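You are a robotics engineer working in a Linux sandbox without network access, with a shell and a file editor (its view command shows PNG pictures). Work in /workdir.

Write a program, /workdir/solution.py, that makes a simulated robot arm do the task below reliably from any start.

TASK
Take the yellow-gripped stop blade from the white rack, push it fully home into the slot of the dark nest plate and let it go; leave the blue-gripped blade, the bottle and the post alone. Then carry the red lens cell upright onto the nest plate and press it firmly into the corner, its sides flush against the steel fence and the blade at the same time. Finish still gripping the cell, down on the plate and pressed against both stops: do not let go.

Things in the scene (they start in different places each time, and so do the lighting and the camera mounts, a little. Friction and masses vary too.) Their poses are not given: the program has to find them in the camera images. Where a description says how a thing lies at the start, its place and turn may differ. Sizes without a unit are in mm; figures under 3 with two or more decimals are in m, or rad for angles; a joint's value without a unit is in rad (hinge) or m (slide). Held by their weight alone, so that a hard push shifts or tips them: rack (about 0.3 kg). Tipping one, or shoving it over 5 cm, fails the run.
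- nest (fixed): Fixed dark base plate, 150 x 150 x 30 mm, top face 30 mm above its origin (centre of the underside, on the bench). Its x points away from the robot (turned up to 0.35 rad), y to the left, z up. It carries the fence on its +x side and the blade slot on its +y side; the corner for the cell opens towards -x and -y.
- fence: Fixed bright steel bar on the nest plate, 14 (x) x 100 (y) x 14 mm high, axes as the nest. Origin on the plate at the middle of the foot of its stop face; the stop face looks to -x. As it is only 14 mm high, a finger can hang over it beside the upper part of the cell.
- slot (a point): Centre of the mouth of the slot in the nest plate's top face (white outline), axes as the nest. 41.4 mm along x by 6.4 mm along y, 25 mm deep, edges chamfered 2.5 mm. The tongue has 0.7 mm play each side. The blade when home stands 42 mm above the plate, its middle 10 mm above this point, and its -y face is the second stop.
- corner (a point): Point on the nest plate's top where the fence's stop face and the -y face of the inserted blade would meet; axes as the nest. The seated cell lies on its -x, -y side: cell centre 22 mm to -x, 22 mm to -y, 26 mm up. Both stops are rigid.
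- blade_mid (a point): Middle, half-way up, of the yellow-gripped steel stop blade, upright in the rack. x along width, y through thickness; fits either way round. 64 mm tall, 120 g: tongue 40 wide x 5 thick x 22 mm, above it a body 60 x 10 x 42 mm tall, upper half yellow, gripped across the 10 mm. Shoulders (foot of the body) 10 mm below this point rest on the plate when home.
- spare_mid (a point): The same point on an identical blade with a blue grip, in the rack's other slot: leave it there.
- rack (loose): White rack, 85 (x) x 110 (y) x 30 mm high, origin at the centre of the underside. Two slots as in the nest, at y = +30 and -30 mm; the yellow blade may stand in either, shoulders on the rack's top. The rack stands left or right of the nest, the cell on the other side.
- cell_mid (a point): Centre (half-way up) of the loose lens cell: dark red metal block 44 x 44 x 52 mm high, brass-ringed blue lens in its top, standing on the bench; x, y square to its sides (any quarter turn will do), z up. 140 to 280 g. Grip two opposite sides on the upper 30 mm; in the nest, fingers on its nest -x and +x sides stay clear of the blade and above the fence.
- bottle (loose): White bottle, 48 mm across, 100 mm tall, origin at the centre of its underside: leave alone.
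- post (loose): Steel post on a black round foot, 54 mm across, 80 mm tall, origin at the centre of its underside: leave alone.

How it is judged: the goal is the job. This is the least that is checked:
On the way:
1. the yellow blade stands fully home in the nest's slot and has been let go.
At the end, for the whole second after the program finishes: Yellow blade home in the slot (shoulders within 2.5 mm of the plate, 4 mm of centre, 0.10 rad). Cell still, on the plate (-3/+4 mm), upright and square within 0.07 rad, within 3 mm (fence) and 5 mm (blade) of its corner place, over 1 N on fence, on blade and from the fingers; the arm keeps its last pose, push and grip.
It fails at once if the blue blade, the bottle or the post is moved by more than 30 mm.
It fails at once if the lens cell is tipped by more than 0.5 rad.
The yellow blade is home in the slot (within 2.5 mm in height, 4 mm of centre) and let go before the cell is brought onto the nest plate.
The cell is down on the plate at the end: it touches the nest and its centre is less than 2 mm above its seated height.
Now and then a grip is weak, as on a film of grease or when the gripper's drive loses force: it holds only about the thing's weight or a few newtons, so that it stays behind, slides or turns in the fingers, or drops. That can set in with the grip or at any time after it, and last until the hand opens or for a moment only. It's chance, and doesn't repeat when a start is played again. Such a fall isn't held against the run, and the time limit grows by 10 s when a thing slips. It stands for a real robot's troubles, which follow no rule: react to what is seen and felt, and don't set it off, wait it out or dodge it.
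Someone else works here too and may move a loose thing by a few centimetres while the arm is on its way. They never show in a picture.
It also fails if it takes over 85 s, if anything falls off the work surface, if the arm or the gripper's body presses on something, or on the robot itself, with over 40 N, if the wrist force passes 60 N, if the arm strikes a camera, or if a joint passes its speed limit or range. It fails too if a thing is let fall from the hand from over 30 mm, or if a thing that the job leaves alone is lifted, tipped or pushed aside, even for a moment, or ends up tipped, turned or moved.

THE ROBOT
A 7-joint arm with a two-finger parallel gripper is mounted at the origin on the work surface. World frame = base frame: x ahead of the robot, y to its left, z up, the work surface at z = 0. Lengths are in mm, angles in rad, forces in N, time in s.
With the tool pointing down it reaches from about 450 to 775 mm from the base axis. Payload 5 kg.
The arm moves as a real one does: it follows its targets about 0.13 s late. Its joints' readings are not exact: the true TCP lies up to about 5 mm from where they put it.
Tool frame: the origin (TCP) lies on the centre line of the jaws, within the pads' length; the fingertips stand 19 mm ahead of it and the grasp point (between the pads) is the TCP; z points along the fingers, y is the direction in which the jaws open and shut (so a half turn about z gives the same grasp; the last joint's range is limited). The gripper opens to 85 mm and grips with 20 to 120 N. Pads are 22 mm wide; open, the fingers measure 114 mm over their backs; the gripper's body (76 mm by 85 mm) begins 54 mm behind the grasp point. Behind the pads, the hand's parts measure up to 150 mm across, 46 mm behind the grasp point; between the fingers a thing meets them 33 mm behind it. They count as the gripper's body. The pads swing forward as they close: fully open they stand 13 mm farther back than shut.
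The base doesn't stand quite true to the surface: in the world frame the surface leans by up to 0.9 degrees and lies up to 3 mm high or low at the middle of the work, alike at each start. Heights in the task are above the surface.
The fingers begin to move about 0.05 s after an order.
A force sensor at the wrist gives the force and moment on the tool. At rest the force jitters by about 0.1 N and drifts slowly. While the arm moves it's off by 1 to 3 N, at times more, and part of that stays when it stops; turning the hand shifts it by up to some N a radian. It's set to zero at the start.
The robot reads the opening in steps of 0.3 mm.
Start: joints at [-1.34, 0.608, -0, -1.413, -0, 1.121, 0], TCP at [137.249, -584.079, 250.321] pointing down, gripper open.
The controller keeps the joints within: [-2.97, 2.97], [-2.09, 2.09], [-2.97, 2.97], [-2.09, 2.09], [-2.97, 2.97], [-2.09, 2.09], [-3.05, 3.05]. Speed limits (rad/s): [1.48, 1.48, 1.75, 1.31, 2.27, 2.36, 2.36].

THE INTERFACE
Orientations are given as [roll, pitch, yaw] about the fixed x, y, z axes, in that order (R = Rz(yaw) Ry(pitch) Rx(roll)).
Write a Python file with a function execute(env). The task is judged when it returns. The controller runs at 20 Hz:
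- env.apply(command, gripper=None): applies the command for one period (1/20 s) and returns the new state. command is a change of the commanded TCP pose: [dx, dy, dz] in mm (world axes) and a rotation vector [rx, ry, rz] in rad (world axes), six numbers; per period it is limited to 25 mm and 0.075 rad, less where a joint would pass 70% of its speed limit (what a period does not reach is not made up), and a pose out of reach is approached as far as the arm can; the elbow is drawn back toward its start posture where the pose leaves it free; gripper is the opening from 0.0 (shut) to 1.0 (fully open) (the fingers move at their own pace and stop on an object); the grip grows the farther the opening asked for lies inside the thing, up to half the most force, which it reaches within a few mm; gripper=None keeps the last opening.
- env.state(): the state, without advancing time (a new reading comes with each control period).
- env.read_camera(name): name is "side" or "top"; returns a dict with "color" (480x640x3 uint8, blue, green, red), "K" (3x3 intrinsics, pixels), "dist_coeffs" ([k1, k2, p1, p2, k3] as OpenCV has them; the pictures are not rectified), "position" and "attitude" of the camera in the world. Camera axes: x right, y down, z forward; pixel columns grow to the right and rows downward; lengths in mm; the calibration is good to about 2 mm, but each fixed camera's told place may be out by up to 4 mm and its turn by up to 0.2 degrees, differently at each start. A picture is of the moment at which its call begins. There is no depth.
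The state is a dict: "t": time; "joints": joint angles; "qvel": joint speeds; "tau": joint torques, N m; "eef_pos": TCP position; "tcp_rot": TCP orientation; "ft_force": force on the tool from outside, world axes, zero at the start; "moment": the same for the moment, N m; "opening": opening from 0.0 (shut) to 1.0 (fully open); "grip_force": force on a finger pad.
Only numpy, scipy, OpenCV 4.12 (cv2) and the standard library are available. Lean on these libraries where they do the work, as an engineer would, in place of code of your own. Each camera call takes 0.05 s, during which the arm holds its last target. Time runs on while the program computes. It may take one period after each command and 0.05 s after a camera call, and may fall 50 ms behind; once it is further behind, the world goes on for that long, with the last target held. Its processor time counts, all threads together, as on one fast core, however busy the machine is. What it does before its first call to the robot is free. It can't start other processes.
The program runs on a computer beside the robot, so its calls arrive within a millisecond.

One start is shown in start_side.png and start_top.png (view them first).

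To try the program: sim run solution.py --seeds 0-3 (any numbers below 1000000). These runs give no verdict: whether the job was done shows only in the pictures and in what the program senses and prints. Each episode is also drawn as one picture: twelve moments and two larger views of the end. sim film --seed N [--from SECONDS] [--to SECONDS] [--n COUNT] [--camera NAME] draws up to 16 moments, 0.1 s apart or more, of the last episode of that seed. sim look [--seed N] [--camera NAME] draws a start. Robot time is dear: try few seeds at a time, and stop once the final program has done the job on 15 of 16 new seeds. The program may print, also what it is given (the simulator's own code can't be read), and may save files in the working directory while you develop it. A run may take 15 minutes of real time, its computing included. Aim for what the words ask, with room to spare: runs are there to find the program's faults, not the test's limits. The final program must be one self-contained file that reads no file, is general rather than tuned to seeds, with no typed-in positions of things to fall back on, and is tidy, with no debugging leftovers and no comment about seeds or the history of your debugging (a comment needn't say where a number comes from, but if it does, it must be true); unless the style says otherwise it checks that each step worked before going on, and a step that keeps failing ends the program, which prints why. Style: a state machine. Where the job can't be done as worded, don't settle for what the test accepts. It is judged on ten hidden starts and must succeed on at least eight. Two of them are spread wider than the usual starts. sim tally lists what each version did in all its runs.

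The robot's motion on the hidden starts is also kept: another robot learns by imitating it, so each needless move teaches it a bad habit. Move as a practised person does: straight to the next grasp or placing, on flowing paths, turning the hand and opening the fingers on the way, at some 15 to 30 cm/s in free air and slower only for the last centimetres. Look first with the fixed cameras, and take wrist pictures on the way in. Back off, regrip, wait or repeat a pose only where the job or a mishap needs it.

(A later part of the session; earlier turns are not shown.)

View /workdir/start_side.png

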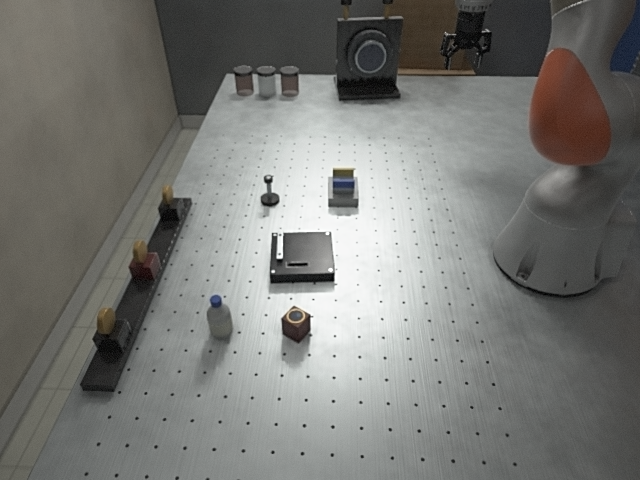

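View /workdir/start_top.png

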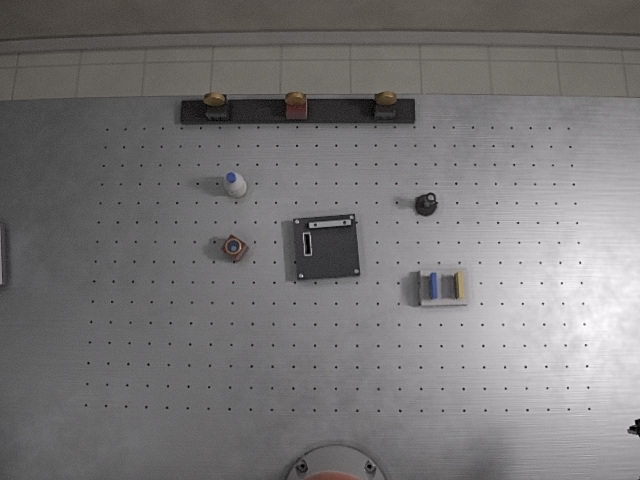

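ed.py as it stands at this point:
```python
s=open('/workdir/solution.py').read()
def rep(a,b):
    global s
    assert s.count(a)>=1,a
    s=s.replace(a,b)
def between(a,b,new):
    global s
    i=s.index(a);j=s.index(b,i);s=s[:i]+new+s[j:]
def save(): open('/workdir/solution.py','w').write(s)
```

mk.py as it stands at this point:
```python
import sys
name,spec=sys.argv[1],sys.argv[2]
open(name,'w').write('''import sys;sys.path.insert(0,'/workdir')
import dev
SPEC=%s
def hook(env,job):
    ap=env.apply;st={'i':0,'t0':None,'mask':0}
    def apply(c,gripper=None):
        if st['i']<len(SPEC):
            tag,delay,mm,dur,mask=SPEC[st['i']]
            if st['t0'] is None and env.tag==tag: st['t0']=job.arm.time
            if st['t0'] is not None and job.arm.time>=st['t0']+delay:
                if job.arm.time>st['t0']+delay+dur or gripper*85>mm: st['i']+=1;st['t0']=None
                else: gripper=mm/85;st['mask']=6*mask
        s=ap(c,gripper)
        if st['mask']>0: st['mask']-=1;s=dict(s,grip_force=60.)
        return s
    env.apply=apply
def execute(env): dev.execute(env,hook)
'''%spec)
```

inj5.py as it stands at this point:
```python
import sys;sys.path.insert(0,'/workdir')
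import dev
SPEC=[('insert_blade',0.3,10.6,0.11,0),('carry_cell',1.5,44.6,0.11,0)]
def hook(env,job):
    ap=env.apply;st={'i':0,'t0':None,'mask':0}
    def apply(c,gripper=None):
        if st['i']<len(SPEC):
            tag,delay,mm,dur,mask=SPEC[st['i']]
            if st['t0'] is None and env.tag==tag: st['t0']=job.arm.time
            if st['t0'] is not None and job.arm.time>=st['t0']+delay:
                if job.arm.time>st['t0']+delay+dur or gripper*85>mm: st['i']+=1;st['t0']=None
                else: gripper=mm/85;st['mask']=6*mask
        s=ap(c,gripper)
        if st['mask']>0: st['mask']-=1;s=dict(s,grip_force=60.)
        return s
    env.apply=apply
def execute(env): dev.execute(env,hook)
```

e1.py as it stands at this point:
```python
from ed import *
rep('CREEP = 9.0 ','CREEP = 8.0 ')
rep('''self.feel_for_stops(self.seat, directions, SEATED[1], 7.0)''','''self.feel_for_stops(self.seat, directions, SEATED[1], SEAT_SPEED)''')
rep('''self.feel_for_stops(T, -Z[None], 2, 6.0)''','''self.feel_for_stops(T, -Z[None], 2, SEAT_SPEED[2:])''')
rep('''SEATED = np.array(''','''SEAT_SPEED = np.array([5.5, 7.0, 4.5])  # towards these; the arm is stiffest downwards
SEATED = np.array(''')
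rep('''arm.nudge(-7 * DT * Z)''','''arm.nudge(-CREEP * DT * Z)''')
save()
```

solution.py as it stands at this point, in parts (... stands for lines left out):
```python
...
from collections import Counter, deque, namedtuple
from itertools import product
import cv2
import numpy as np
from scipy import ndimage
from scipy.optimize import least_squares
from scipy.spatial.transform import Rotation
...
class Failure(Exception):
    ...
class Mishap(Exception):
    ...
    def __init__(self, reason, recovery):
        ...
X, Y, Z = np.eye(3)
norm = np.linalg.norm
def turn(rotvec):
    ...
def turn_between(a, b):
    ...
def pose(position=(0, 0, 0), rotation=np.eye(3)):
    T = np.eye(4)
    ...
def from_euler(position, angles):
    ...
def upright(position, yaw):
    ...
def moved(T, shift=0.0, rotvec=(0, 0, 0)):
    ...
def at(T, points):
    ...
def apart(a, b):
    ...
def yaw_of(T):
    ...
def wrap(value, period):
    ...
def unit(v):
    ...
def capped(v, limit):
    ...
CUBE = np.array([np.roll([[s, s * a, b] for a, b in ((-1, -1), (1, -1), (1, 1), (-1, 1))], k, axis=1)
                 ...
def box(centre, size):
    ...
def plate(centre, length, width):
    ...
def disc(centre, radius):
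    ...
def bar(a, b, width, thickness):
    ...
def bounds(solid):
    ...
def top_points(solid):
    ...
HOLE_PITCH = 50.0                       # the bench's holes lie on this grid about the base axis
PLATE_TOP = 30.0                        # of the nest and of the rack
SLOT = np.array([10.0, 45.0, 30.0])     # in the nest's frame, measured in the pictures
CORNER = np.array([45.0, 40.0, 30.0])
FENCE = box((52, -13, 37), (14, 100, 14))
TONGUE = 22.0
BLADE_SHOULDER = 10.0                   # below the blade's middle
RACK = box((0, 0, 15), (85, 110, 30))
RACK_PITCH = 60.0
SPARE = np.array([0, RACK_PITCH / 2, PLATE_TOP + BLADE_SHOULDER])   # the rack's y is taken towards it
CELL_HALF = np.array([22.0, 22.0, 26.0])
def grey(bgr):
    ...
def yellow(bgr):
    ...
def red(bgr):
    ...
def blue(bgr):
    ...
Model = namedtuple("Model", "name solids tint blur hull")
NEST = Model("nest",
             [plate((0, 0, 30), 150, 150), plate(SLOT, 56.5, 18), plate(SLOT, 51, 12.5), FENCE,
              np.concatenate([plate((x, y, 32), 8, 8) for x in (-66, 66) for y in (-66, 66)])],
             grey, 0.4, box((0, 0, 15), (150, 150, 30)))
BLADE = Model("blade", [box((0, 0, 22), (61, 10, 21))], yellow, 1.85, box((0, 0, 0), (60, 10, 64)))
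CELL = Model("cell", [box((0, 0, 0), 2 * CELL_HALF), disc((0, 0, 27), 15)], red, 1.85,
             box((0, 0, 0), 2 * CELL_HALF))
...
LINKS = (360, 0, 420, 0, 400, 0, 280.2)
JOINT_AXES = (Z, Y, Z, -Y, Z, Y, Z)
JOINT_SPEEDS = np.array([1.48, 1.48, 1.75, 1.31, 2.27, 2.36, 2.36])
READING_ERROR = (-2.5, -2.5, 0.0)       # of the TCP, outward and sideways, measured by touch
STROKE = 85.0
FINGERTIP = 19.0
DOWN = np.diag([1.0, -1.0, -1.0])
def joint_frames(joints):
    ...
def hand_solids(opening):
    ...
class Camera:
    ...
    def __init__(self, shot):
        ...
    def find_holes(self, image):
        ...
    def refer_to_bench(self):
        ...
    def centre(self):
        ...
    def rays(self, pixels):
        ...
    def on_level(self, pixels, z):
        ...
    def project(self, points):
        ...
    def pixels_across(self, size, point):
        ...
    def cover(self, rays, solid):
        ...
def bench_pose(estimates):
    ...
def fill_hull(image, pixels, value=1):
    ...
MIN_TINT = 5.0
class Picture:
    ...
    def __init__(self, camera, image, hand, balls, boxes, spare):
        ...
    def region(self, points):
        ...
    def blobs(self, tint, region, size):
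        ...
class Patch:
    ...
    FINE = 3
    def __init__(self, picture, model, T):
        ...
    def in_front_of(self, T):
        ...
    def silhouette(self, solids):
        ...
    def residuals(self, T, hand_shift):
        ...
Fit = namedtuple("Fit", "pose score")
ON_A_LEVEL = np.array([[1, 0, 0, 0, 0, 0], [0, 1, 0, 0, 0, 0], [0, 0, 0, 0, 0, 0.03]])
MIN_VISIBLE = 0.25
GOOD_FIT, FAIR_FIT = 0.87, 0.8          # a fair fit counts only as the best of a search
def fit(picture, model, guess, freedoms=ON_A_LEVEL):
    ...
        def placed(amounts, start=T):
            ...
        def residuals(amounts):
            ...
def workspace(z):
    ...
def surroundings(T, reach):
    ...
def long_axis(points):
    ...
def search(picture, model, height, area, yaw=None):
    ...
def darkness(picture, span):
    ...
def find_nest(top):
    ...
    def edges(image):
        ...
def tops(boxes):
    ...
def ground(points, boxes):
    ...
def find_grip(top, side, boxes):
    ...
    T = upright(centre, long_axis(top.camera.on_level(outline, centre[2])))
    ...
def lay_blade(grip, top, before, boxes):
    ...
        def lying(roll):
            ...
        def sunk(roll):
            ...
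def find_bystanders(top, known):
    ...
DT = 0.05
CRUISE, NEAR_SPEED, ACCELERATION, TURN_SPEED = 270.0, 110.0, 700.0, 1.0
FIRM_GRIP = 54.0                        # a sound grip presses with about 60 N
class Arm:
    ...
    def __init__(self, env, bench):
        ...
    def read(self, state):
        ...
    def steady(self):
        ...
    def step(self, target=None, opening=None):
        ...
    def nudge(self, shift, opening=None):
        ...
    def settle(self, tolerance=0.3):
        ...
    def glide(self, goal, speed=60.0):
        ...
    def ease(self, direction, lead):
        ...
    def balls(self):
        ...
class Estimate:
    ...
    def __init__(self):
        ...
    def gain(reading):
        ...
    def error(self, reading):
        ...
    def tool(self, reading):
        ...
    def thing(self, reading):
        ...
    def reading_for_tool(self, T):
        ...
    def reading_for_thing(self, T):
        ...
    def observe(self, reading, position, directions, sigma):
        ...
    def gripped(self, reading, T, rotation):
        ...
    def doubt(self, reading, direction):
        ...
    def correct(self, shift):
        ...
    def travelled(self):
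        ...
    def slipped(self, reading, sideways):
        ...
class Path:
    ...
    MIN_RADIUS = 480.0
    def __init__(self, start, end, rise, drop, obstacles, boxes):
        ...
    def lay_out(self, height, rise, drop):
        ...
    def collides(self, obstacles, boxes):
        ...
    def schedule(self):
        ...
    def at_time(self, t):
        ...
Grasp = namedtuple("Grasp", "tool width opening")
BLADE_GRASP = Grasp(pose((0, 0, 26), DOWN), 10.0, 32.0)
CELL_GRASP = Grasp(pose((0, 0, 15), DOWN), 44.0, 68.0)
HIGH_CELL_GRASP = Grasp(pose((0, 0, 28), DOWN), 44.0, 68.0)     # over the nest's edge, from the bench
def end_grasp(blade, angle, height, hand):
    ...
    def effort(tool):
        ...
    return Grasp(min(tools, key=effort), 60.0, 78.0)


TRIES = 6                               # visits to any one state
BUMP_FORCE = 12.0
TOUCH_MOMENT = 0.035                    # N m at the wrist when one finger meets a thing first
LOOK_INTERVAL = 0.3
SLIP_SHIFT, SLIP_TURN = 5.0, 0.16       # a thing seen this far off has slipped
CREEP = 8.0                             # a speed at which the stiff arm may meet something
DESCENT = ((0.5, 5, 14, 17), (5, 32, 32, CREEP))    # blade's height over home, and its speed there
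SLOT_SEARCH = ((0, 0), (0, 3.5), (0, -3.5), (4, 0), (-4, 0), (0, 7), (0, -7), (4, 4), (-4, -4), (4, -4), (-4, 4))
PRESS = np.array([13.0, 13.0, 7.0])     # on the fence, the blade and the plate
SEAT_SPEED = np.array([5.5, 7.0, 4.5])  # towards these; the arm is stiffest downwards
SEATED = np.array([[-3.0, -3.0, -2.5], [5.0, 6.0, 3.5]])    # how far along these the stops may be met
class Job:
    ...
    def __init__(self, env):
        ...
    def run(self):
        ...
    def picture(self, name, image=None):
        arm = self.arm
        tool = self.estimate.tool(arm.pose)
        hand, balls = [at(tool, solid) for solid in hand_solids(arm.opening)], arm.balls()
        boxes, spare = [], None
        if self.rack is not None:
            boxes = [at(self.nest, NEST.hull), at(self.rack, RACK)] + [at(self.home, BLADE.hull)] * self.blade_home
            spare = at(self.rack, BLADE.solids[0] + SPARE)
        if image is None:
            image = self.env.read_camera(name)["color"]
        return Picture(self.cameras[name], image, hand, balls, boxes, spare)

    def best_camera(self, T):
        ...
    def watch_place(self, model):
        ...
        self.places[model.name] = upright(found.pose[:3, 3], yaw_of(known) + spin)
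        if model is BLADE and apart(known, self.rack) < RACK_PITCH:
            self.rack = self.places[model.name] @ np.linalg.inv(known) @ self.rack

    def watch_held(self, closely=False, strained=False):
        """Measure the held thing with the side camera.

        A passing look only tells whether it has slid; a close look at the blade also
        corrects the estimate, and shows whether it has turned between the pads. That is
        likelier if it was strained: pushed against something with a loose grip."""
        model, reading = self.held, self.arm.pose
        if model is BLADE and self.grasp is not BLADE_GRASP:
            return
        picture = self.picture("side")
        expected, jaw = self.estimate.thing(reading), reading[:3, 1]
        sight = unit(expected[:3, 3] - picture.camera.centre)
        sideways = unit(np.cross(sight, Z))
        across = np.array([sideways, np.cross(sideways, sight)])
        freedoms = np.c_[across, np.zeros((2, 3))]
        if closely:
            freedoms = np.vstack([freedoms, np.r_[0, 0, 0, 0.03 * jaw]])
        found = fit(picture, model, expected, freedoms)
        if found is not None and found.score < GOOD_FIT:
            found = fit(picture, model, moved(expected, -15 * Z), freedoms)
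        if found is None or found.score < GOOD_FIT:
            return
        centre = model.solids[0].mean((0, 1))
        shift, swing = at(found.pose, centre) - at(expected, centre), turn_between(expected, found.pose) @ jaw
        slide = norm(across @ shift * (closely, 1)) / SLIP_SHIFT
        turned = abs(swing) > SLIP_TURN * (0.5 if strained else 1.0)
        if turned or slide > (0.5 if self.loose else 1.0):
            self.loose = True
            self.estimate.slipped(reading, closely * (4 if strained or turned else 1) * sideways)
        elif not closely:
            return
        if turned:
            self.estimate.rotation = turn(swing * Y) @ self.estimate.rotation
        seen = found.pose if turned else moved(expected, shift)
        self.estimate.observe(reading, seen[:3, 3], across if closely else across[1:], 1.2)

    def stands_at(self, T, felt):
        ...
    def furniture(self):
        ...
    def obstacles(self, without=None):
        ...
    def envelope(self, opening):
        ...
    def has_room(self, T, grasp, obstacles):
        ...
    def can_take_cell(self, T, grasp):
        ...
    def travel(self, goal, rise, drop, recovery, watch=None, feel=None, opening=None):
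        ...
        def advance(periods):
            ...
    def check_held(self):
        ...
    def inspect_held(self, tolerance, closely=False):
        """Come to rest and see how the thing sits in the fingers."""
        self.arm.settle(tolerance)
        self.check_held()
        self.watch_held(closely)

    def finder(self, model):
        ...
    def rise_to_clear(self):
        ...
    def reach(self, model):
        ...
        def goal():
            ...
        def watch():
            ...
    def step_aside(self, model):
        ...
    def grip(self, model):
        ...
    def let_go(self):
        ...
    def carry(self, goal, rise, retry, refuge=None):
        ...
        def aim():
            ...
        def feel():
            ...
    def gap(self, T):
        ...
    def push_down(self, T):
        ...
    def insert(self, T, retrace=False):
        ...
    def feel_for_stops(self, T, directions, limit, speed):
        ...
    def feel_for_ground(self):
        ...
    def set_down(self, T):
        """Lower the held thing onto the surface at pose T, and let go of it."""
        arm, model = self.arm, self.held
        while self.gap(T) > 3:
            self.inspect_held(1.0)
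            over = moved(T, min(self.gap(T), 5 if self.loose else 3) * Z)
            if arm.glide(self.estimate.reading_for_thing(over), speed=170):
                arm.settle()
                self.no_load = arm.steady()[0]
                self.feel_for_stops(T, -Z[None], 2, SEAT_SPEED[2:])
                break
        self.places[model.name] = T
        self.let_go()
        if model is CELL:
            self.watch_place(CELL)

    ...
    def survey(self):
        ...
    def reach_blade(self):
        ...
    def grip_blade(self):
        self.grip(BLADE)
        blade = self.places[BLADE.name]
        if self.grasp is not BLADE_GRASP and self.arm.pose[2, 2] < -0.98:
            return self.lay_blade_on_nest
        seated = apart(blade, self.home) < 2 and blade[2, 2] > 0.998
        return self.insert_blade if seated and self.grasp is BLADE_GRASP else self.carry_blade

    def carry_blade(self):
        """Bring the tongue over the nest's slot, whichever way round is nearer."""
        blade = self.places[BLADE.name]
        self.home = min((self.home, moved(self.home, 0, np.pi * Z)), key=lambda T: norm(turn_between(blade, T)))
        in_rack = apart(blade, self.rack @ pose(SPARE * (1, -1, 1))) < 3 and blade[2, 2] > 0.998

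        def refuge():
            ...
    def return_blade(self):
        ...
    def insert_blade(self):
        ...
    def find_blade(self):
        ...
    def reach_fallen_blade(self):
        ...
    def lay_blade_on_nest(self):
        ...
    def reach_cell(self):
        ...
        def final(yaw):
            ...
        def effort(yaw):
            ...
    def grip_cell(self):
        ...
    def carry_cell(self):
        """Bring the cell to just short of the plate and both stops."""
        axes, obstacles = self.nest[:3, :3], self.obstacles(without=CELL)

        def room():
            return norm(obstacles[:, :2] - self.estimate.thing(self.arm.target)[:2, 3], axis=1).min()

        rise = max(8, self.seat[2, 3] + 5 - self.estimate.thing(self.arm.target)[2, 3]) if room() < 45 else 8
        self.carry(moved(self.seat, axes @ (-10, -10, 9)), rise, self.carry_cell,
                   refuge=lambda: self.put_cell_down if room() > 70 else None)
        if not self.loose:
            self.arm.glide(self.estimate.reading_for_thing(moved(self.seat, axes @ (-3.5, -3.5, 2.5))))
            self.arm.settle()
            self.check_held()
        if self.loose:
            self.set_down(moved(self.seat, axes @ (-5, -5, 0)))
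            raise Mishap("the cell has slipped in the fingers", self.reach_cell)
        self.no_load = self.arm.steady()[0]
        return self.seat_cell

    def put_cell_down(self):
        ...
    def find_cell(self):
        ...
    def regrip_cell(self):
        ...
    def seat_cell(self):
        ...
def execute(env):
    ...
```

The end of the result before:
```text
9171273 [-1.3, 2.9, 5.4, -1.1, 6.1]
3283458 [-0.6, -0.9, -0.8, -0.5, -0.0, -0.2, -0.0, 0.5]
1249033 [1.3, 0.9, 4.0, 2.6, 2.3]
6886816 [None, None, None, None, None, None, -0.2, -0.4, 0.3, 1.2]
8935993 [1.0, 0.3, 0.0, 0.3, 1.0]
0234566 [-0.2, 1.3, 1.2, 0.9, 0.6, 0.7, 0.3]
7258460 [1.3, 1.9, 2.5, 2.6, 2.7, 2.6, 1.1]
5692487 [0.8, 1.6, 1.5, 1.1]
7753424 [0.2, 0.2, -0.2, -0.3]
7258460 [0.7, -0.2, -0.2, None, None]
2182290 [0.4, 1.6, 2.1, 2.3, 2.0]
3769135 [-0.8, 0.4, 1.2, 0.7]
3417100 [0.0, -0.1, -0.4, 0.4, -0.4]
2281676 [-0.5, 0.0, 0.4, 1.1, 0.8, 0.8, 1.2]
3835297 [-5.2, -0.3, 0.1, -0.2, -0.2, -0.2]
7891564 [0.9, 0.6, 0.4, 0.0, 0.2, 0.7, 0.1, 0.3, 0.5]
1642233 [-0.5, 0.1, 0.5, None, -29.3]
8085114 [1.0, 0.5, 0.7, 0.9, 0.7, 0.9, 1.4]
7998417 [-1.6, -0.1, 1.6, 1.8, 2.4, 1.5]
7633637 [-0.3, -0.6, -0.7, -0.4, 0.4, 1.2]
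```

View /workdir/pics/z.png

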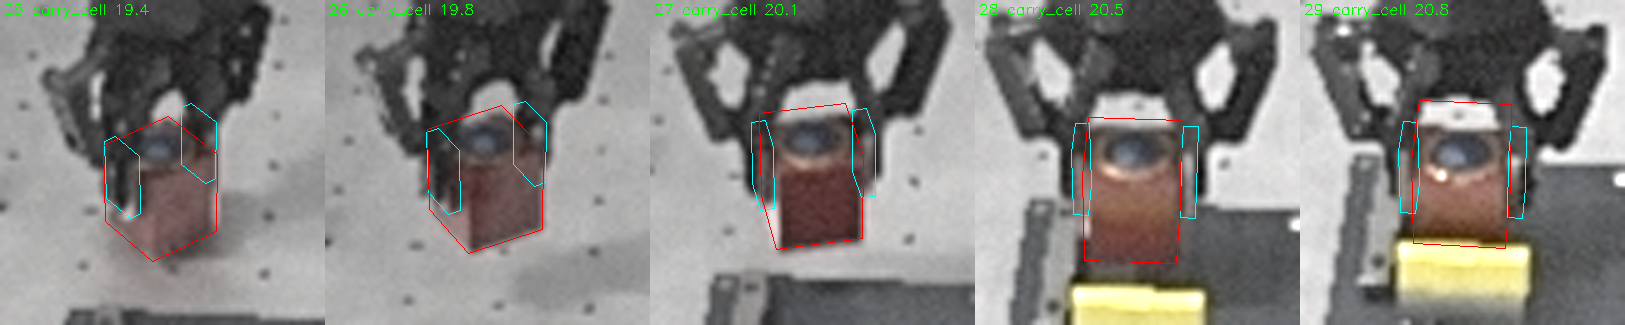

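```bash
cd /workdir && cat > e1.py <<'E'
from ed import *
rep('''A passing look only tells whether it has slid; a close look at the blade also
        corrects the estimate, and shows whether it has turned between the pads. That is
        likelier if it was strained: pushed against something with a loose grip."""''','''A passing look only tells whether it has slid down; a close look at the blade also
        corrects the estimate, and shows whether it has turned between the pads. That is
        likelier if it was strained: pushed against something with a loose grip."""''')
rep('''        slide = norm(across @ shift * (closely, 1)) / SLIP_SHIFT
''','''        slide = (norm(across @ shift) if closely else -across[1] @ shift) / SLIP_SHIFT
''')
rep('''SLIP_SHIFT, SLIP_TURN = 5.0, 0.16 ''','''SLIP_SHIFT, SLIP_TURN = 4.5, 0.16 ''')
rep('''            over = moved(T, min(self.gap(T), 5 if self.loose else 3) * Z)
''','''            hover = 10 if self.loose and arm.firm else 4    # a slid thing may hang lower than it looks
            over = moved(T, min(self.gap(T), hover) * Z)
''')
rep('-Z[None], 2, SEAT_SPEED[2:]','-Z[None], 3, SEAT_SPEED[2:]')
rep('axes @ (-3.5, -3.5, 2.5)','axes @ (-4, -4, 3.5)')
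rep('''            image = self.env.read_camera(name)["color"]
''','''            image = self.env.read_camera(name)["color"]
            arm.read(self.env.state())
''')
save()
E
python3 e1.py; python3 - <<'E'
import pickle,glob,numpy as np,sys
sys.path.insert(0,'/workdir');import solution as S
s=S.unit(np.array([0,-1,-.7]));w=S.unit(np.cross(s,S.Z));print('up axis',np.cross(w,s))
seen=set()
for f in sorted(glob.glob('/workdir/data/r_*'))[::-1][:22]:
    try: log,pics,ex=pickle.load(open(f,'rb'));key=tuple((ex['nest'][:2,3]/8).round())
    except Exception: continue
    o=[(np.sign(r[0][2,3]-g[2,3])*np.linalg.norm((r[0]-g)[1:3,3])).round(1).item() if r and r[1]>.87 else None for tag,t,k,m,g,r,x in ex['fits'] if tag=='carry_blade']
    if key in seen or not o: continue
    seen.add(key);print(f[-14:-7],o)
E
python3 mk.py inj5.py "[('carry_cell',1.2,44.3,0.04,0)]"; sim run inj5.py --seeds 406; sim run dev.py --seeds 406
```

```text
up axis [ 0.         -0.57346234  0.81923192]
9171273 [-0.9, -0.9, -2.1, -2.4, -1.8, -0.7]
3283458 [0.1, 0.2, 0.4, None, -17.5, 14.9]
1249033 [-0.3, 0.0, -0.4, None, None]
6886816 [1.8, 2.0, 0.7, 0.9, 0.3, 1.0, 0.8]
8935993 [0.7, 0.9, 1.9, -0.5, -0.9, -1.0]
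0234566 [-0.7, -0.8, -0.3, 0.1]
7258460 [-1.1, -1.0, -1.2, -0.6]
5692487 [-0.5, -0.8, -0.8, -0.9, -0.4]
7753424 [0.8, -0.3, 0.6, -0.3, -0.2]
7258460 [0.1, -1.3, None, None, 0.1, -0.5]
2182290 [-0.2, -0.4, 0.2, -0.2]
3769135 [0.2, -0.3, -0.6, -0.1, 0.8]
3417100 [2.0, 0.9, 0.6, 0.6, 0.4]
2281676 [0.2, -0.3, 0.1, 0.3, 0.7]
seed 406: ran (23.67 s, 0.23 s of it while the program computed)
  peaks (forces smoothed over 0.04 s; joint_speed as a share of its limit): {'wrist_N': 21.18, 'joint_speed': 0.54}
  printed:
    17.7 s, carry_cell: the cell has slipped in the fingers
    survey@0.0 reach_blade@0.1 grip_blade@5.0 carry_blade@5.8 insert_blade@7.6 reach_cell@10.2 grip_cell@12.4 carry_cell@13.2 reach_cell@17.7 grip_cell@18.2 seat_cell@19.0
    est [ 0.03 -0.11  0.02 -2.58 -2.48 -0.09  0.03  0.   15.15]
    after [12.65 12.93  7.83] [12.77 12.79  7.93] [12.51 12.89  7.95] [12.46 13.08  7.98] grip True cell-seat [ 0.87  1.74 -0.23]
    REC /workdir/data/r_1799224992022111046.pkl
seed 406 drawn, picture: /workdir/pics/film_109_406.png
1 run
seed 406: ran (19.82 s, 0.17 s of it while the program computed)
  peaks (forces smoothed over 0.04 s; joint_speed as a share of its limit): {'wrist_N': 20.18, 'joint_speed': 0.54}
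  printed:
    survey@0.0 reach_blade@0.1 grip_blade@5.0 carry_blade@5.8 insert_blade@7.6 reach_cell@10.2 grip_cell@12.4 carry_cell@13.2 seat_cell@15.3
    est [ 0.07 -0.13  0.05 -2.52 -2.5  -0.07 -0.12  0.   15.18]
    after [12.35 13.04  7.91] [12.   13.06  7.61] [12.3  13.16  7.85] [12.06 13.08  8.27] grip True cell-seat [0.98 2.34 0.06]
    REC /workdir/data/r_1799225019458372651.pkl
seed 406 drawn, picture: /workdir/pics/film_110_406.png
1 run
```

```bash
cd /workdir && awk 'length>116{print FILENAME":"NR": "length}' solution.py; grep -n -i "seed\|debug\|TODO\|open(" solution.py; sed -n '/    def picture/,/    def furniture/p;/    def grip(self/,/    def push_down/p;/    def set_down/,/    def survey/p;/    def reach_cell/,/    def find_cell/p' solution.py
```

```text
    def picture(self, name, image=None):
        arm = self.arm
        tool = self.estimate.tool(arm.pose)
        hand, balls = [at(tool, solid) for solid in hand_solids(arm.opening)], arm.balls()
        boxes, spare = [], None
        if self.rack is not None:
            boxes = [at(self.nest, NEST.hull), at(self.rack, RACK)] + [at(self.home, BLADE.hull)] * self.blade_home
            spare = at(self.rack, BLADE.solids[0] + SPARE)
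        if image is None:
            image = self.env.read_camera(name)["color"]
            arm.read(self.env.state())
        return Picture(self.cameras[name], image, hand, balls, boxes, spare)

    def best_camera(self, T):
        """The top camera, unless the arm hides pose T from it."""
        eye = self.cameras["top"].centre
        sight = unit(T[:3, 3] - eye)
        hidden = any(norm(np.cross(centre - eye, sight)) < radius + 35 for centre, radius in self.arm.balls())
        return "side" if hidden else "top"

    def watch_place(self, model):
        """Follow a standing thing that someone may move while the hand is on its way to it.

        The side camera stands in when the arm hides the thing from above; it shows a shift
        less exactly, and a turn too poorly to use."""
        known = self.places[model.name]
        name = self.best_camera(known)
        picture, from_above = self.picture(name), name == "top"
        visible = Patch(picture, model, known).visible
        if visible < 0.45:
            return
        tolerance = 3 if from_above or model.name in self.shifted else 8
        found = fit(picture, model, known, ON_A_LEVEL if from_above else ON_A_LEVEL[:2])
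        if found.score < GOOD_FIT or apart(found.pose, known) > tolerance:
            yaw = None if from_above else yaw_of(known)
            other = search(picture, model, known[2, 3], surroundings(known, 90), yaw)
            found = max(found, other, key=lambda f: f.score)
        if found.score < FAIR_FIT and from_above and visible > 0.7:
            raise Mishap(f"the {model.name} is no longer where it was", self.finder(model))
        if found.score < FAIR_FIT or apart(found.pose, known) <= tolerance:
            return
        self.shifted.add(model.name)
        spin = wrap(yaw_of(found.pose) - yaw_of(known), np.pi if model is BLADE else np.pi / 2)
        self.places[model.name] = upright(found.pose[:3, 3], yaw_of(known) + spin)
        if model is BLADE and apart(known, self.rack) < RACK_PITCH:
            self.rack = self.places[model.name] @ np.linalg.inv(known) @ self.rack

    def watch_held(self, closely=False, strained=False):
        """Measure the held thing with the side camera.

        A passing look only tells whether it has slid down; a close look at the blade also
        corrects the estimate, and shows whether it has turned between the pads. That is
        likelier if it was strained: pushed against something with a loose grip."""
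        model, reading = self.held, self.arm.pose
        if model is BLADE and self.grasp is not BLADE_GRASP:
            return
        picture = self.picture("side")
        expected, jaw = self.estimate.thing(reading), reading[:3, 1]
        sight = unit(expected[:3, 3] - picture.camera.centre)
        sideways = unit(np.cross(sight, Z))
        across = np.array([sideways, np.cross(sideways, sight)])
        freedoms = np.c_[across, np.zeros((2, 3))]
        if closely:
            freedoms = np.vstack([freedoms, np.r_[0, 0, 0, 0.03 * jaw]])
        found = fit(picture, model, expected, freedoms)
        if found is not None and found.score < GOOD_FIT:
            found = fit(picture, model, moved(expected, -15 * Z), freedoms)
        if found is None or found.score < GOOD_FIT:
            return
        centre = model.solids[0].mean((0, 1))
        shift, swing = at(found.pose, centre) - at(expected, centre), turn_between(expected, found.pose) @ jaw
        slide = (norm(across @ shift) if closely else -across[1] @ shift) / SLIP_SHIFT
        turned = abs(swing) > SLIP_TURN * (0.5 if strained else 1.0)
        if turned or slide > (0.5 if self.loose else 1.0):
            self.loose = True
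            self.estimate.slipped(reading, closely * (4 if strained or turned else 1) * sideways)
        elif not closely:
            return
        if turned:
            self.estimate.rotation = turn(swing * Y) @ self.estimate.rotation
        seen = found.pose if turned else moved(expected, shift)
        self.estimate.observe(reading, seen[:3, 3], across if closely else across[1:], 1.2)

    def stands_at(self, T, felt):
        """Whether the blade that was just let go stands right down in its slot at pose T.

        What was felt decides only if the picture does not show the blade."""
        picture, freedoms = self.picture("side"), np.array([[*T[:3, 0], 0, 0, 0], [*Z, 0, 0, 0]])
        for lift in (0, 15):
            found = fit(picture, BLADE, moved(T, lift * Z), freedoms)
            if found is not None and found.score >= GOOD_FIT:
                return apart(found.pose, T) < 4.5 and -5 < found.pose[2, 3] - T[2, 3] < 3.5
        return felt

    # ------------------------------------------------------------ moving

    def furniture(self):
    def grip(self, model):
        """Close the fingers; at the first touch, centre the hand so that the thing is not shoved."""
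        arm, width = self.arm, self.grasp.width
        sideways, jaw = arm.pose[:3, 0], arm.pose[:3, 1]
        opening = min(arm.opening, width + 5 + 5 * self.estimate.doubt(arm.pose, jaw))
        for wanted in np.linspace(arm.opening, opening, 4)[1:]:
            arm.step(opening=wanted)
        self.no_load, calm = arm.steady()
        while opening > width - 1.5:
            opening -= 1.2
            arm.step(opening=opening)
            if arm.opening > width + 1 and norm(arm.force - self.no_load) > BUMP_FORCE:
                arm.nudge(3 * Z, self.grasp.opening)
                raise Mishap("a finger is caught on something", self.finder(model))
            touch = (calm - arm.moment) @ sideways
            if arm.opening < width + 1:
                break
            if abs(touch) > TOUCH_MOMENT:
                offset = np.sign(touch) * (arm.opening + 0.5 - width) / 2
                arm.nudge(0.7 * offset * jaw, arm.opening)
                arm.nudge(0.3 * offset * jaw)
                for opening in np.linspace(arm.opening, width - 0.5, 2 + int(abs(offset) / 1.5))[1:]:
                    arm.step(opening=opening)
                break
            calm += 0.3 * (arm.moment - calm)
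        for _ in range(6):
            arm.step(opening=0)
            if arm.firm:
                break
        if abs(arm.opening - width) > 5:
            raise Mishap(f"the fingers did not close on the {model.name}", self.finder(model))
        self.held, self.loose, arm.falters = model, False, 0
        self.estimate.gripped(arm.pose, self.places[model.name], self.grasp.tool[:3, :3].T)

    def let_go(self):
        arm = self.arm
        self.held = None
        for _ in range(10):
            arm.step(opening=self.grasp.width + 14)
            if arm.opening > self.grasp.width + 8:
                break

    def carry(self, goal, rise, retry, refuge=None):
        """Take the held thing to a pose.

        If the grip fails, refuge() may name a state that puts the thing down sooner; else
        the move ends higher, as the thing may hang lower than was last seen."""
        def aim():
            return self.estimate.reading_for_thing(moved(goal, 15 * self.loose * Z))

        def feel():
            self.check_held()
            if self.loose and refuge and (state := refuge()):
                raise Mishap(f"the grip on the {self.held.name} is weak", state)

        feel()
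        self.travel(aim, rise, 8, retry, self.watch_held, feel)

    def gap(self, T):
        """Height of the held thing over pose T."""
        return self.estimate.thing(self.arm.pose)[2, 3] - T[2, 3]

    def push_down(self, T):
    def set_down(self, T):
        """Lower the held thing onto the surface at pose T, and let go of it."""
        arm, model = self.arm, self.held
        while self.gap(T) > 3:
            self.inspect_held(1.0)
            hover = 10 if self.loose and arm.firm else 4    # a slid thing may hang lower than it looks
            over = moved(T, min(self.gap(T), hover) * Z)
            if arm.glide(self.estimate.reading_for_thing(over), speed=170):
                arm.settle()
                self.no_load = arm.steady()[0]
                self.feel_for_stops(T, -Z[None], 3, SEAT_SPEED[2:])
                break
        self.places[model.name] = T
        self.let_go()
        if model is CELL:
            self.watch_place(CELL)

    # ------------------------------------------------------------ states

    def survey(self):
    def reach_cell(self):
        """Take the cell by the sides that need the least turning on the way to the nest's x."""
        cell, hand = self.places[CELL.name], yaw_of(self.arm.target)

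        def final(yaw):
            return min((yaw_of(self.nest) + s * np.pi / 2 for s in (1, -1)), key=lambda a: abs(a - yaw))

        def effort(yaw):
            return abs(yaw - hand) + 1.5 * abs(final(yaw) - yaw) + 10 * (abs(yaw) > 2.2)

        yaws = yaw_of(self.nest) + wrap(yaw_of(cell) - yaw_of(self.nest) + np.arange(4) * np.pi / 2, 2 * np.pi)
        for grasp, yaw in product((CELL_GRASP, HIGH_CELL_GRASP), sorted(yaws, key=effort)):
            if self.can_take_cell(upright(cell[:3, 3], yaw), grasp):
                break
        else:
            raise Failure("there is no room for the fingers around the cell")
        self.grasp, self.places[CELL.name] = grasp, upright(cell[:3, 3], yaw)
        self.seat = upright(self.seat[:3, 3], final(yaw))
        self.reach(CELL)
        return self.grip_cell

    def grip_cell(self):
        self.grip(CELL)
        cell = self.places[CELL.name]
        in_corner = apart(cell, self.seat) < 12 and norm(turn_between(cell, self.seat)) < 0.02
        return self.seat_cell if in_corner else self.carry_cell

    def carry_cell(self):
        """Bring the cell to just short of the plate and both stops."""
        axes, obstacles = self.nest[:3, :3], self.obstacles(without=CELL)

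        def room():
            return norm(obstacles[:, :2] - self.estimate.thing(self.arm.target)[:2, 3], axis=1).min()

        rise = max(8, self.seat[2, 3] + 5 - self.estimate.thing(self.arm.target)[2, 3]) if room() < 45 else 8
        self.carry(moved(self.seat, axes @ (-10, -10, 9)), rise, self.carry_cell,
                   refuge=lambda: self.put_cell_down if room() > 70 else None)
        if not self.loose:
            self.arm.glide(self.estimate.reading_for_thing(moved(self.seat, axes @ (-4, -4, 3.5))))
            self.arm.settle()
            self.check_held()
        if self.loose:
            self.set_down(moved(self.seat, axes @ (-5, -5, 0)))
            raise Mishap("the cell has slipped in the fingers", self.reach_cell)
        self.no_load = self.arm.steady()[0]
        return self.seat_cell

    def put_cell_down(self):
        """Stand a weakly held cell on the bench under it, to take it again."""
        cell = self.estimate.thing(self.arm.target)
        self.set_down(upright(np.r_[cell[:2, 3], CELL_HALF[2]], yaw_of(cell)))
        return self.reach_cell

    def find_cell(self):
```

```bash
cd /workdir && cat > e1.py <<'E'
from ed import *
between('''        def room():
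''','''        if not self.loose:
            self.arm.glide''','''        def room(cell):
            return norm(obstacles[:, :2] - cell[:2, 3], axis=1).min()

        def refuge():
            cell = self.estimate.thing(self.arm.target)
            return self.put_cell_down if room(cell) > 70 or apart(cell, self.places[CELL.name]) < 3 else None

        start = self.estimate.thing(self.arm.target)
        rise = max(8, self.seat[2, 3] + 5 - start[2, 3]) if room(start) < 45 else 8
        self.carry(moved(self.seat, axes @ (-10, -10, 9)), rise, self.carry_cell, refuge)
''')
between('''        """Stand a weakly held cell on the bench''','''        return self.reach_cell

    def find_cell''','''        """Stand a weakly held cell on what is under it, to take it again."""
        cell = self.estimate.thing(self.arm.target)
        level = ground(cell[None, :3, 3], self.furniture())[0]
        self.set_down(upright(np.r_[cell[:2, 3], level + CELL_HALF[2]], yaw_of(cell)))
''')
rep('''        """Measure the held thing with the side camera.
''','''        """Measure the held thing with the side camera; tells whether it was seen.
''')
rep('''        if model is BLADE and self.grasp is not BLADE_GRASP:
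            return
''','''        if model is BLADE and self.grasp is not BLADE_GRASP:
            return False
''')
rep('''        if found is None or found.score < GOOD_FIT:
            return
        centre''','''        if found is None or found.score < GOOD_FIT:
            return False
        centre''')
rep('''        elif not closely:
            return
''','''        elif not closely:
            return True
''')
rep('''across if closely else across[1:], 1.2)
''','''across if closely else across[1:], 1.2)
        return True
''')
rep('''        """Come to rest and see how the thing sits in the fingers."""''','''        """Come to rest and look how the thing sits in the fingers; tells whether it was seen."""''')
rep('''        self.watch_held(closely)
''','''        return self.watch_held(closely)
''')
between('''            self.inspect_held(1.0)
''','''            over = moved(T, min''','''            seen, hover = self.inspect_held(1.0), 4
            if self.loose and arm.firm:     # it may hang lower than it looks, and will not yield again
                hover = 10 if seen else 28
''')
save()
E
python3 e1.py; python3 -c "import solution"; md5sum solution.py; sim run solution.py --seeds 500-505
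```

```text
0dc63b9937ff514a6623ea1551cf1ba9  solution.py
seed 500: ran (20.85 s, 0.25 s of it while the program computed)
  peaks (forces smoothed over 0.04 s; joint_speed as a share of its limit): {'wrist_N': 20.65, 'joint_speed': 0.56}; upsets: ['cell was moved 22 mm at 1.9 s']
  printed:
    Done: the blade is home and the cell is pressed into the corner
seed 501: ran (18.37 s, 0.17 s of it while the program computed)
  peaks (forces smoothed over 0.04 s; joint_speed as a share of its limit): {'wrist_N': 24.62, 'joint_speed': 0.57}
  printed:
    Done: the blade is home and the cell is pressed into the corner
seed 502: ran (18.59 s, 0.24 s of it while the program computed)
  peaks (forces smoothed over 0.04 s; joint_speed as a share of its limit): {'wrist_N': 30.77, 'joint_speed': 0.53}; upsets: ['cell was moved 20 mm at 5.9 s']
  printed:
    Done: the blade is home and the cell is pressed into the corner
seed 503: ran (19.99 s, 0.19 s of it while the program computed)
  peaks (forces smoothed over 0.04 s; joint_speed as a share of its limit): {'wrist_N': 19.5, 'joint_speed': 0.57}
  printed:
    Done: the blade is home and the cell is pressed into the corner
seed 504: ran (18.97 s, 0.17 s of it while the program computed)
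  peaks (forces smoothed over 0.04 s; joint_speed as a share of its limit): {'wrist_N': 22.2, 'joint_speed': 0.41}
  printed:
    Done: the blade is home and the cell is pressed into the corner
seed 505: ran (18.92 s, 0.17 s of it while the program computed)
  peaks (forces smoothed over 0.04 s; joint_speed as a share of its limit): {'wrist_N': 19.62, 'joint_speed': 0.51}
  printed:
    Done: the blade is home and the cell is pressed into the corner
seed 500 drawn, picture: /workdir/pics/film_116_500.png
seed 501 drawn, picture: /workdir/pics/film_116_501.png
seed 502 drawn, picture: /workdir/pics/film_116_502.png
seed 503 drawn, picture: /workdir/pics/film_116_503.png
seed 504 drawn, picture: /workdir/pics/film_116_504.png
seed 505 drawn, picture: /workdir/pics/film_116_505.png
6 run
```

```bash
cd /workdir && sim run solution.py --seeds 506-510
```

```text
seed 506: ran (17.92 s, 0.17 s of it while the program computed)
  peaks (forces smoothed over 0.04 s; joint_speed as a share of its limit): {'wrist_N': 25.07, 'joint_speed': 0.53}; upsets: ['cell was moved 34 mm at 9.5 s']
  printed:
    Done: the blade is home and the cell is pressed into the corner
seed 507: ran (19.33 s, 0.18 s of it while the program computed)
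  peaks (forces smoothed over 0.04 s; joint_speed as a share of its limit): {'wrist_N': 23.91, 'joint_speed': 0.52}
  printed:
    Done: the blade is home and the cell is pressed into the corner
seed 508: ran (24.78 s, 0.23 s of it while the program computed)
  peaks (forces smoothed over 0.04 s; joint_speed as a share of its limit): {'wrist_N': 21.39, 'joint_speed': 0.59}; upsets: ['cell was moved 34 mm at 10.1 s']
  printed:
    12.6 s, carry_cell: the grip on the cell is weak
    21.2 s, seat_cell: the cell does not sit square in the corner
    Done: the blade is home and the cell is pressed into the corner
seed 509: ran (17.88 s, 0.18 s of it while the program computed)
  peaks (forces smoothed over 0.04 s; joint_speed as a share of its limit): {'wrist_N': 33.33, 'joint_speed': 0.55}
  printed:
    Done: the blade is home and the cell is pressed into the corner
seed 510: ran (19.22 s, 0.17 s of it while the program computed)
  peaks (forces smoothed over 0.04 s; joint_speed as a share of its limit): {'wrist_N': 20.36, 'joint_speed': 0.57}
  printed:
    Done: the blade is home and the cell is pressed into the corner
seed 506 drawn, picture: /workdir/pics/film_121_506.png
seed 507 drawn, picture: /workdir/pics/film_121_507.png
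seed 508 drawn, picture: /workdir/pics/film_121_508.png
seed 509 drawn, picture: /workdir/pics/film_121_509.png
seed 510 drawn, picture: /workdir/pics/film_121_510.png
5 run
```

```bash
cd /workdir && sim run solution.py --seeds 511-515; sim tally; md5sum solution.py
python3 - <<'E'
import glob,cv2,numpy as np,pickle
ims=[]
for s in range(500,516):
    f=sorted(glob.glob('/workdir/pics/film_*_%d.png'%s))[-1];im=cv2.imread(f)[-450:,600:]
    b=im.astype(float);y=cv2.GaussianBlur(np.minimum(b[...,1],b[...,2])-b[...,0]-abs(b[...,2]-b[...,1]),(0,0),3);y[:150]=0;y[:,:230]=0;y[:,430:]=0
    u,v=cv2.minMaxLoc(y)[3];c=cv2.resize(cv2.getRectSubPix(im,(100,100),(u,v-14)),None,fx=4,fy=4,interpolation=cv2.INTER_CUBIC)
    c=np.clip(c*(105/c.mean()),0,255).astype(np.uint8);cv2.putText(c,str(s),(5,22),0,.8,(0,255,0),2);ims.append(c)
cv2.imwrite('/workdir/pics/z.png',np.vstack([np.hstack(ims[i:i+4]) for i in range(0,16,4)]))
E
```

View /workdir/pics/z.png

```text
seed 511: ran (19.15 s, 0.5 s of it while the program computed)
  peaks (forces smoothed over 0.04 s; joint_speed as a share of its limit): {'wrist_N': 19.17, 'joint_speed': 0.52}
  printed:
    Done: the blade is home and the cell is pressed into the corner
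seed 512: ran (19.86 s, 0.26 s of it while the program computed)
  peaks (forces smoothed over 0.04 s; joint_speed as a share of its limit): {'wrist_N': 19.98, 'joint_speed': 0.48}
  printed:
    Done: the blade is home and the cell is pressed into the corner
seed 513: ran (17.22 s, 0.23 s of it while the program computed)
  peaks (forces smoothed over 0.04 s; joint_speed as a share of its limit): {'wrist_N': 27.49, 'joint_speed': 0.53}; upsets: ['cell was moved 31 mm at 5.5 s']
  printed:
    Done: the blade is home and the cell is pressed into the corner
seed 514: ran (18.79 s, 0.19 s of it while the program computed)
  peaks (forces smoothed over 0.04 s; joint_speed as a share of its limit): {'wrist_N': 19.52, 'joint_speed': 0.42}
  printed:
    Done: the blade is home and the cell is pressed into the corner
seed 515: ran (19.0 s, 0.2 s of it while the program computed)
  peaks (forces smoothed over 0.04 s; joint_speed as a share of its limit): {'wrist_N': 19.27, 'joint_speed': 0.54}
  printed:
    Done: the blade is home and the cell is pressed into the corner
seed 511 drawn, picture: /workdir/pics/film_126_511.png
seed 512 drawn, picture: /workdir/pics/film_126_512.png
seed 513 drawn, picture: /workdir/pics/film_126_513.png
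seed 514 drawn, picture: /workdir/pics/film_126_514.png
seed 515 drawn, picture: /workdir/pics/film_126_515.png
5 run
versions 1-11: 48 runs
version 12, solution.py: 4 runs, on seeds 100-103; peak wrist force 26 N, highest fall 0 mm, largest shift of a thing to be left alone 0 mm
version 13, dev.py: 10 runs, on seeds 102-103,205,207,214,222,301-302; peak wrist force 33 N, highest fall 0 mm, largest shift of a thing to be left alone 0 mm
version 14, grab2.py: 24 runs, on seeds 200-223; peak wrist force 0 N, highest fall 0 mm, largest shift of a thing to be left alone 0 mm
version 15, solution.py: 4 runs, on seeds 300-303; peak wrist force 22 N, highest fall 0 mm, largest shift of a thing to be left alone 0 mm
version 16, dev.py: 4 runs, on seeds 301-302,406; peak wrist force 72 N, highest fall 0 mm, largest shift of a thing to be left alone 0 mm
version 17, inj7.py: 1 runs, on seeds 301; peak wrist force 22 N, highest fall 1 mm, largest shift of a thing to be left alone 6 mm
version 18, inj8.py: 1 runs, on seeds 301; peak wrist force 24 N, highest fall 0 mm, largest shift of a thing to be left alone 0 mm
version 19, inj9.py: 1 runs, on seeds 102; peak wrist force 37 N, highest fall 0 mm, largest shift of a thing to be left alone 0 mm
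version 20, inj1.py: 2 runs, on seeds 6,12; peak wrist force 24 N, highest fall 65 mm, largest shift of a thing to be left alone 0 mm
version 21, solution.py: 10 runs, on seeds 400-409; peak wrist force 70 N, highest fall 0 mm, largest shift of a thing to be left alone 0 mm
version 22, inj5.py: 1 runs, on seeds 406; peak wrist force 21 N, highest fall 3 mm, largest shift of a thing to be left alone 0 mm
version 23, solution.py as it stands: 16 runs, on seeds 500-515; peak wrist force 33 N, highest fall 0 mm, largest shift of a thing to be left alone 1 mm
0dc63b9937ff514a6623ea1551cf1ba9  solution.py
```

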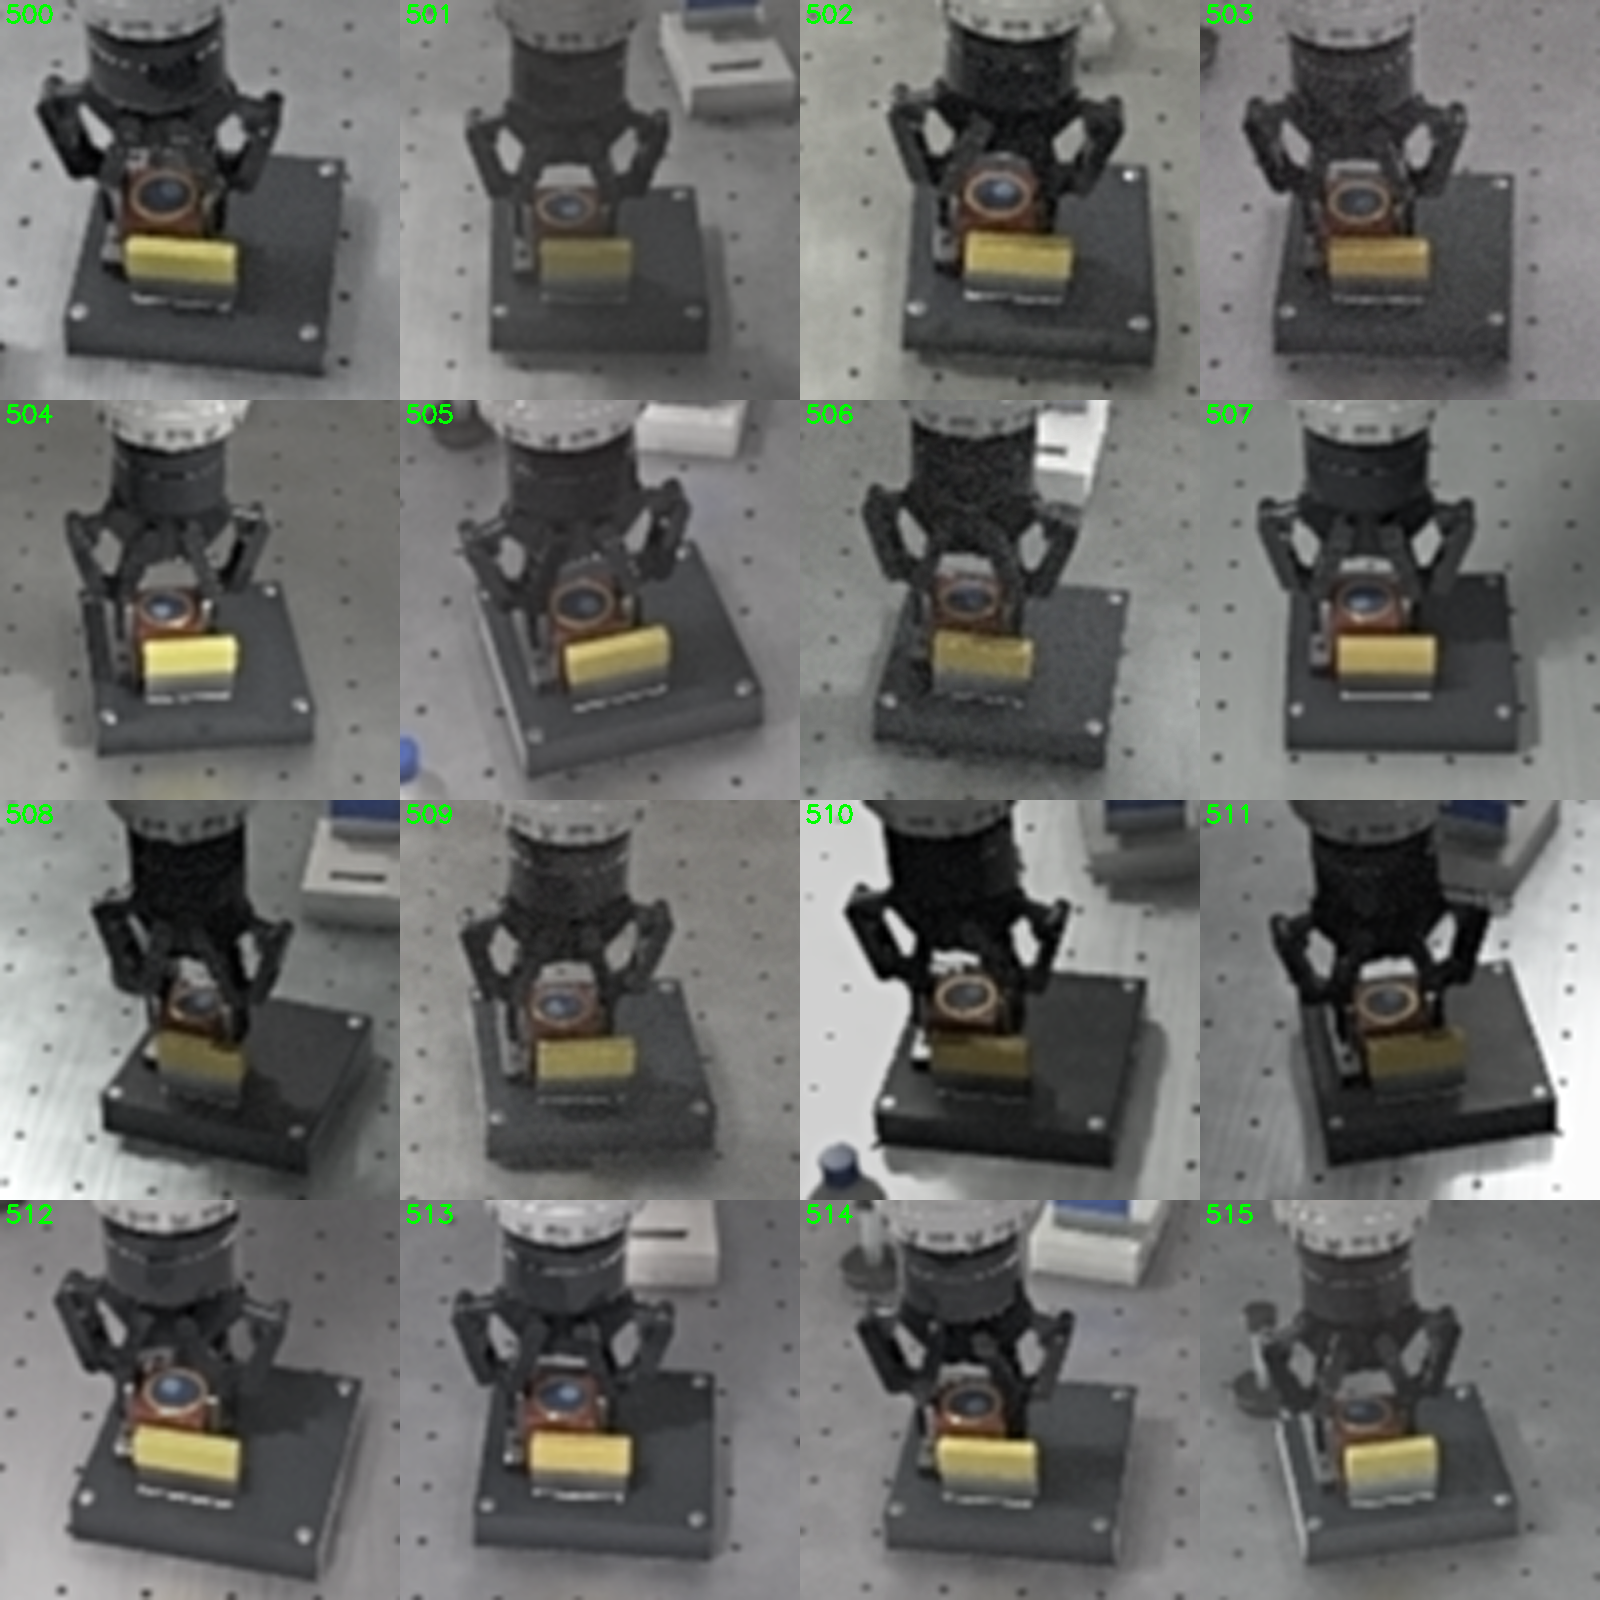

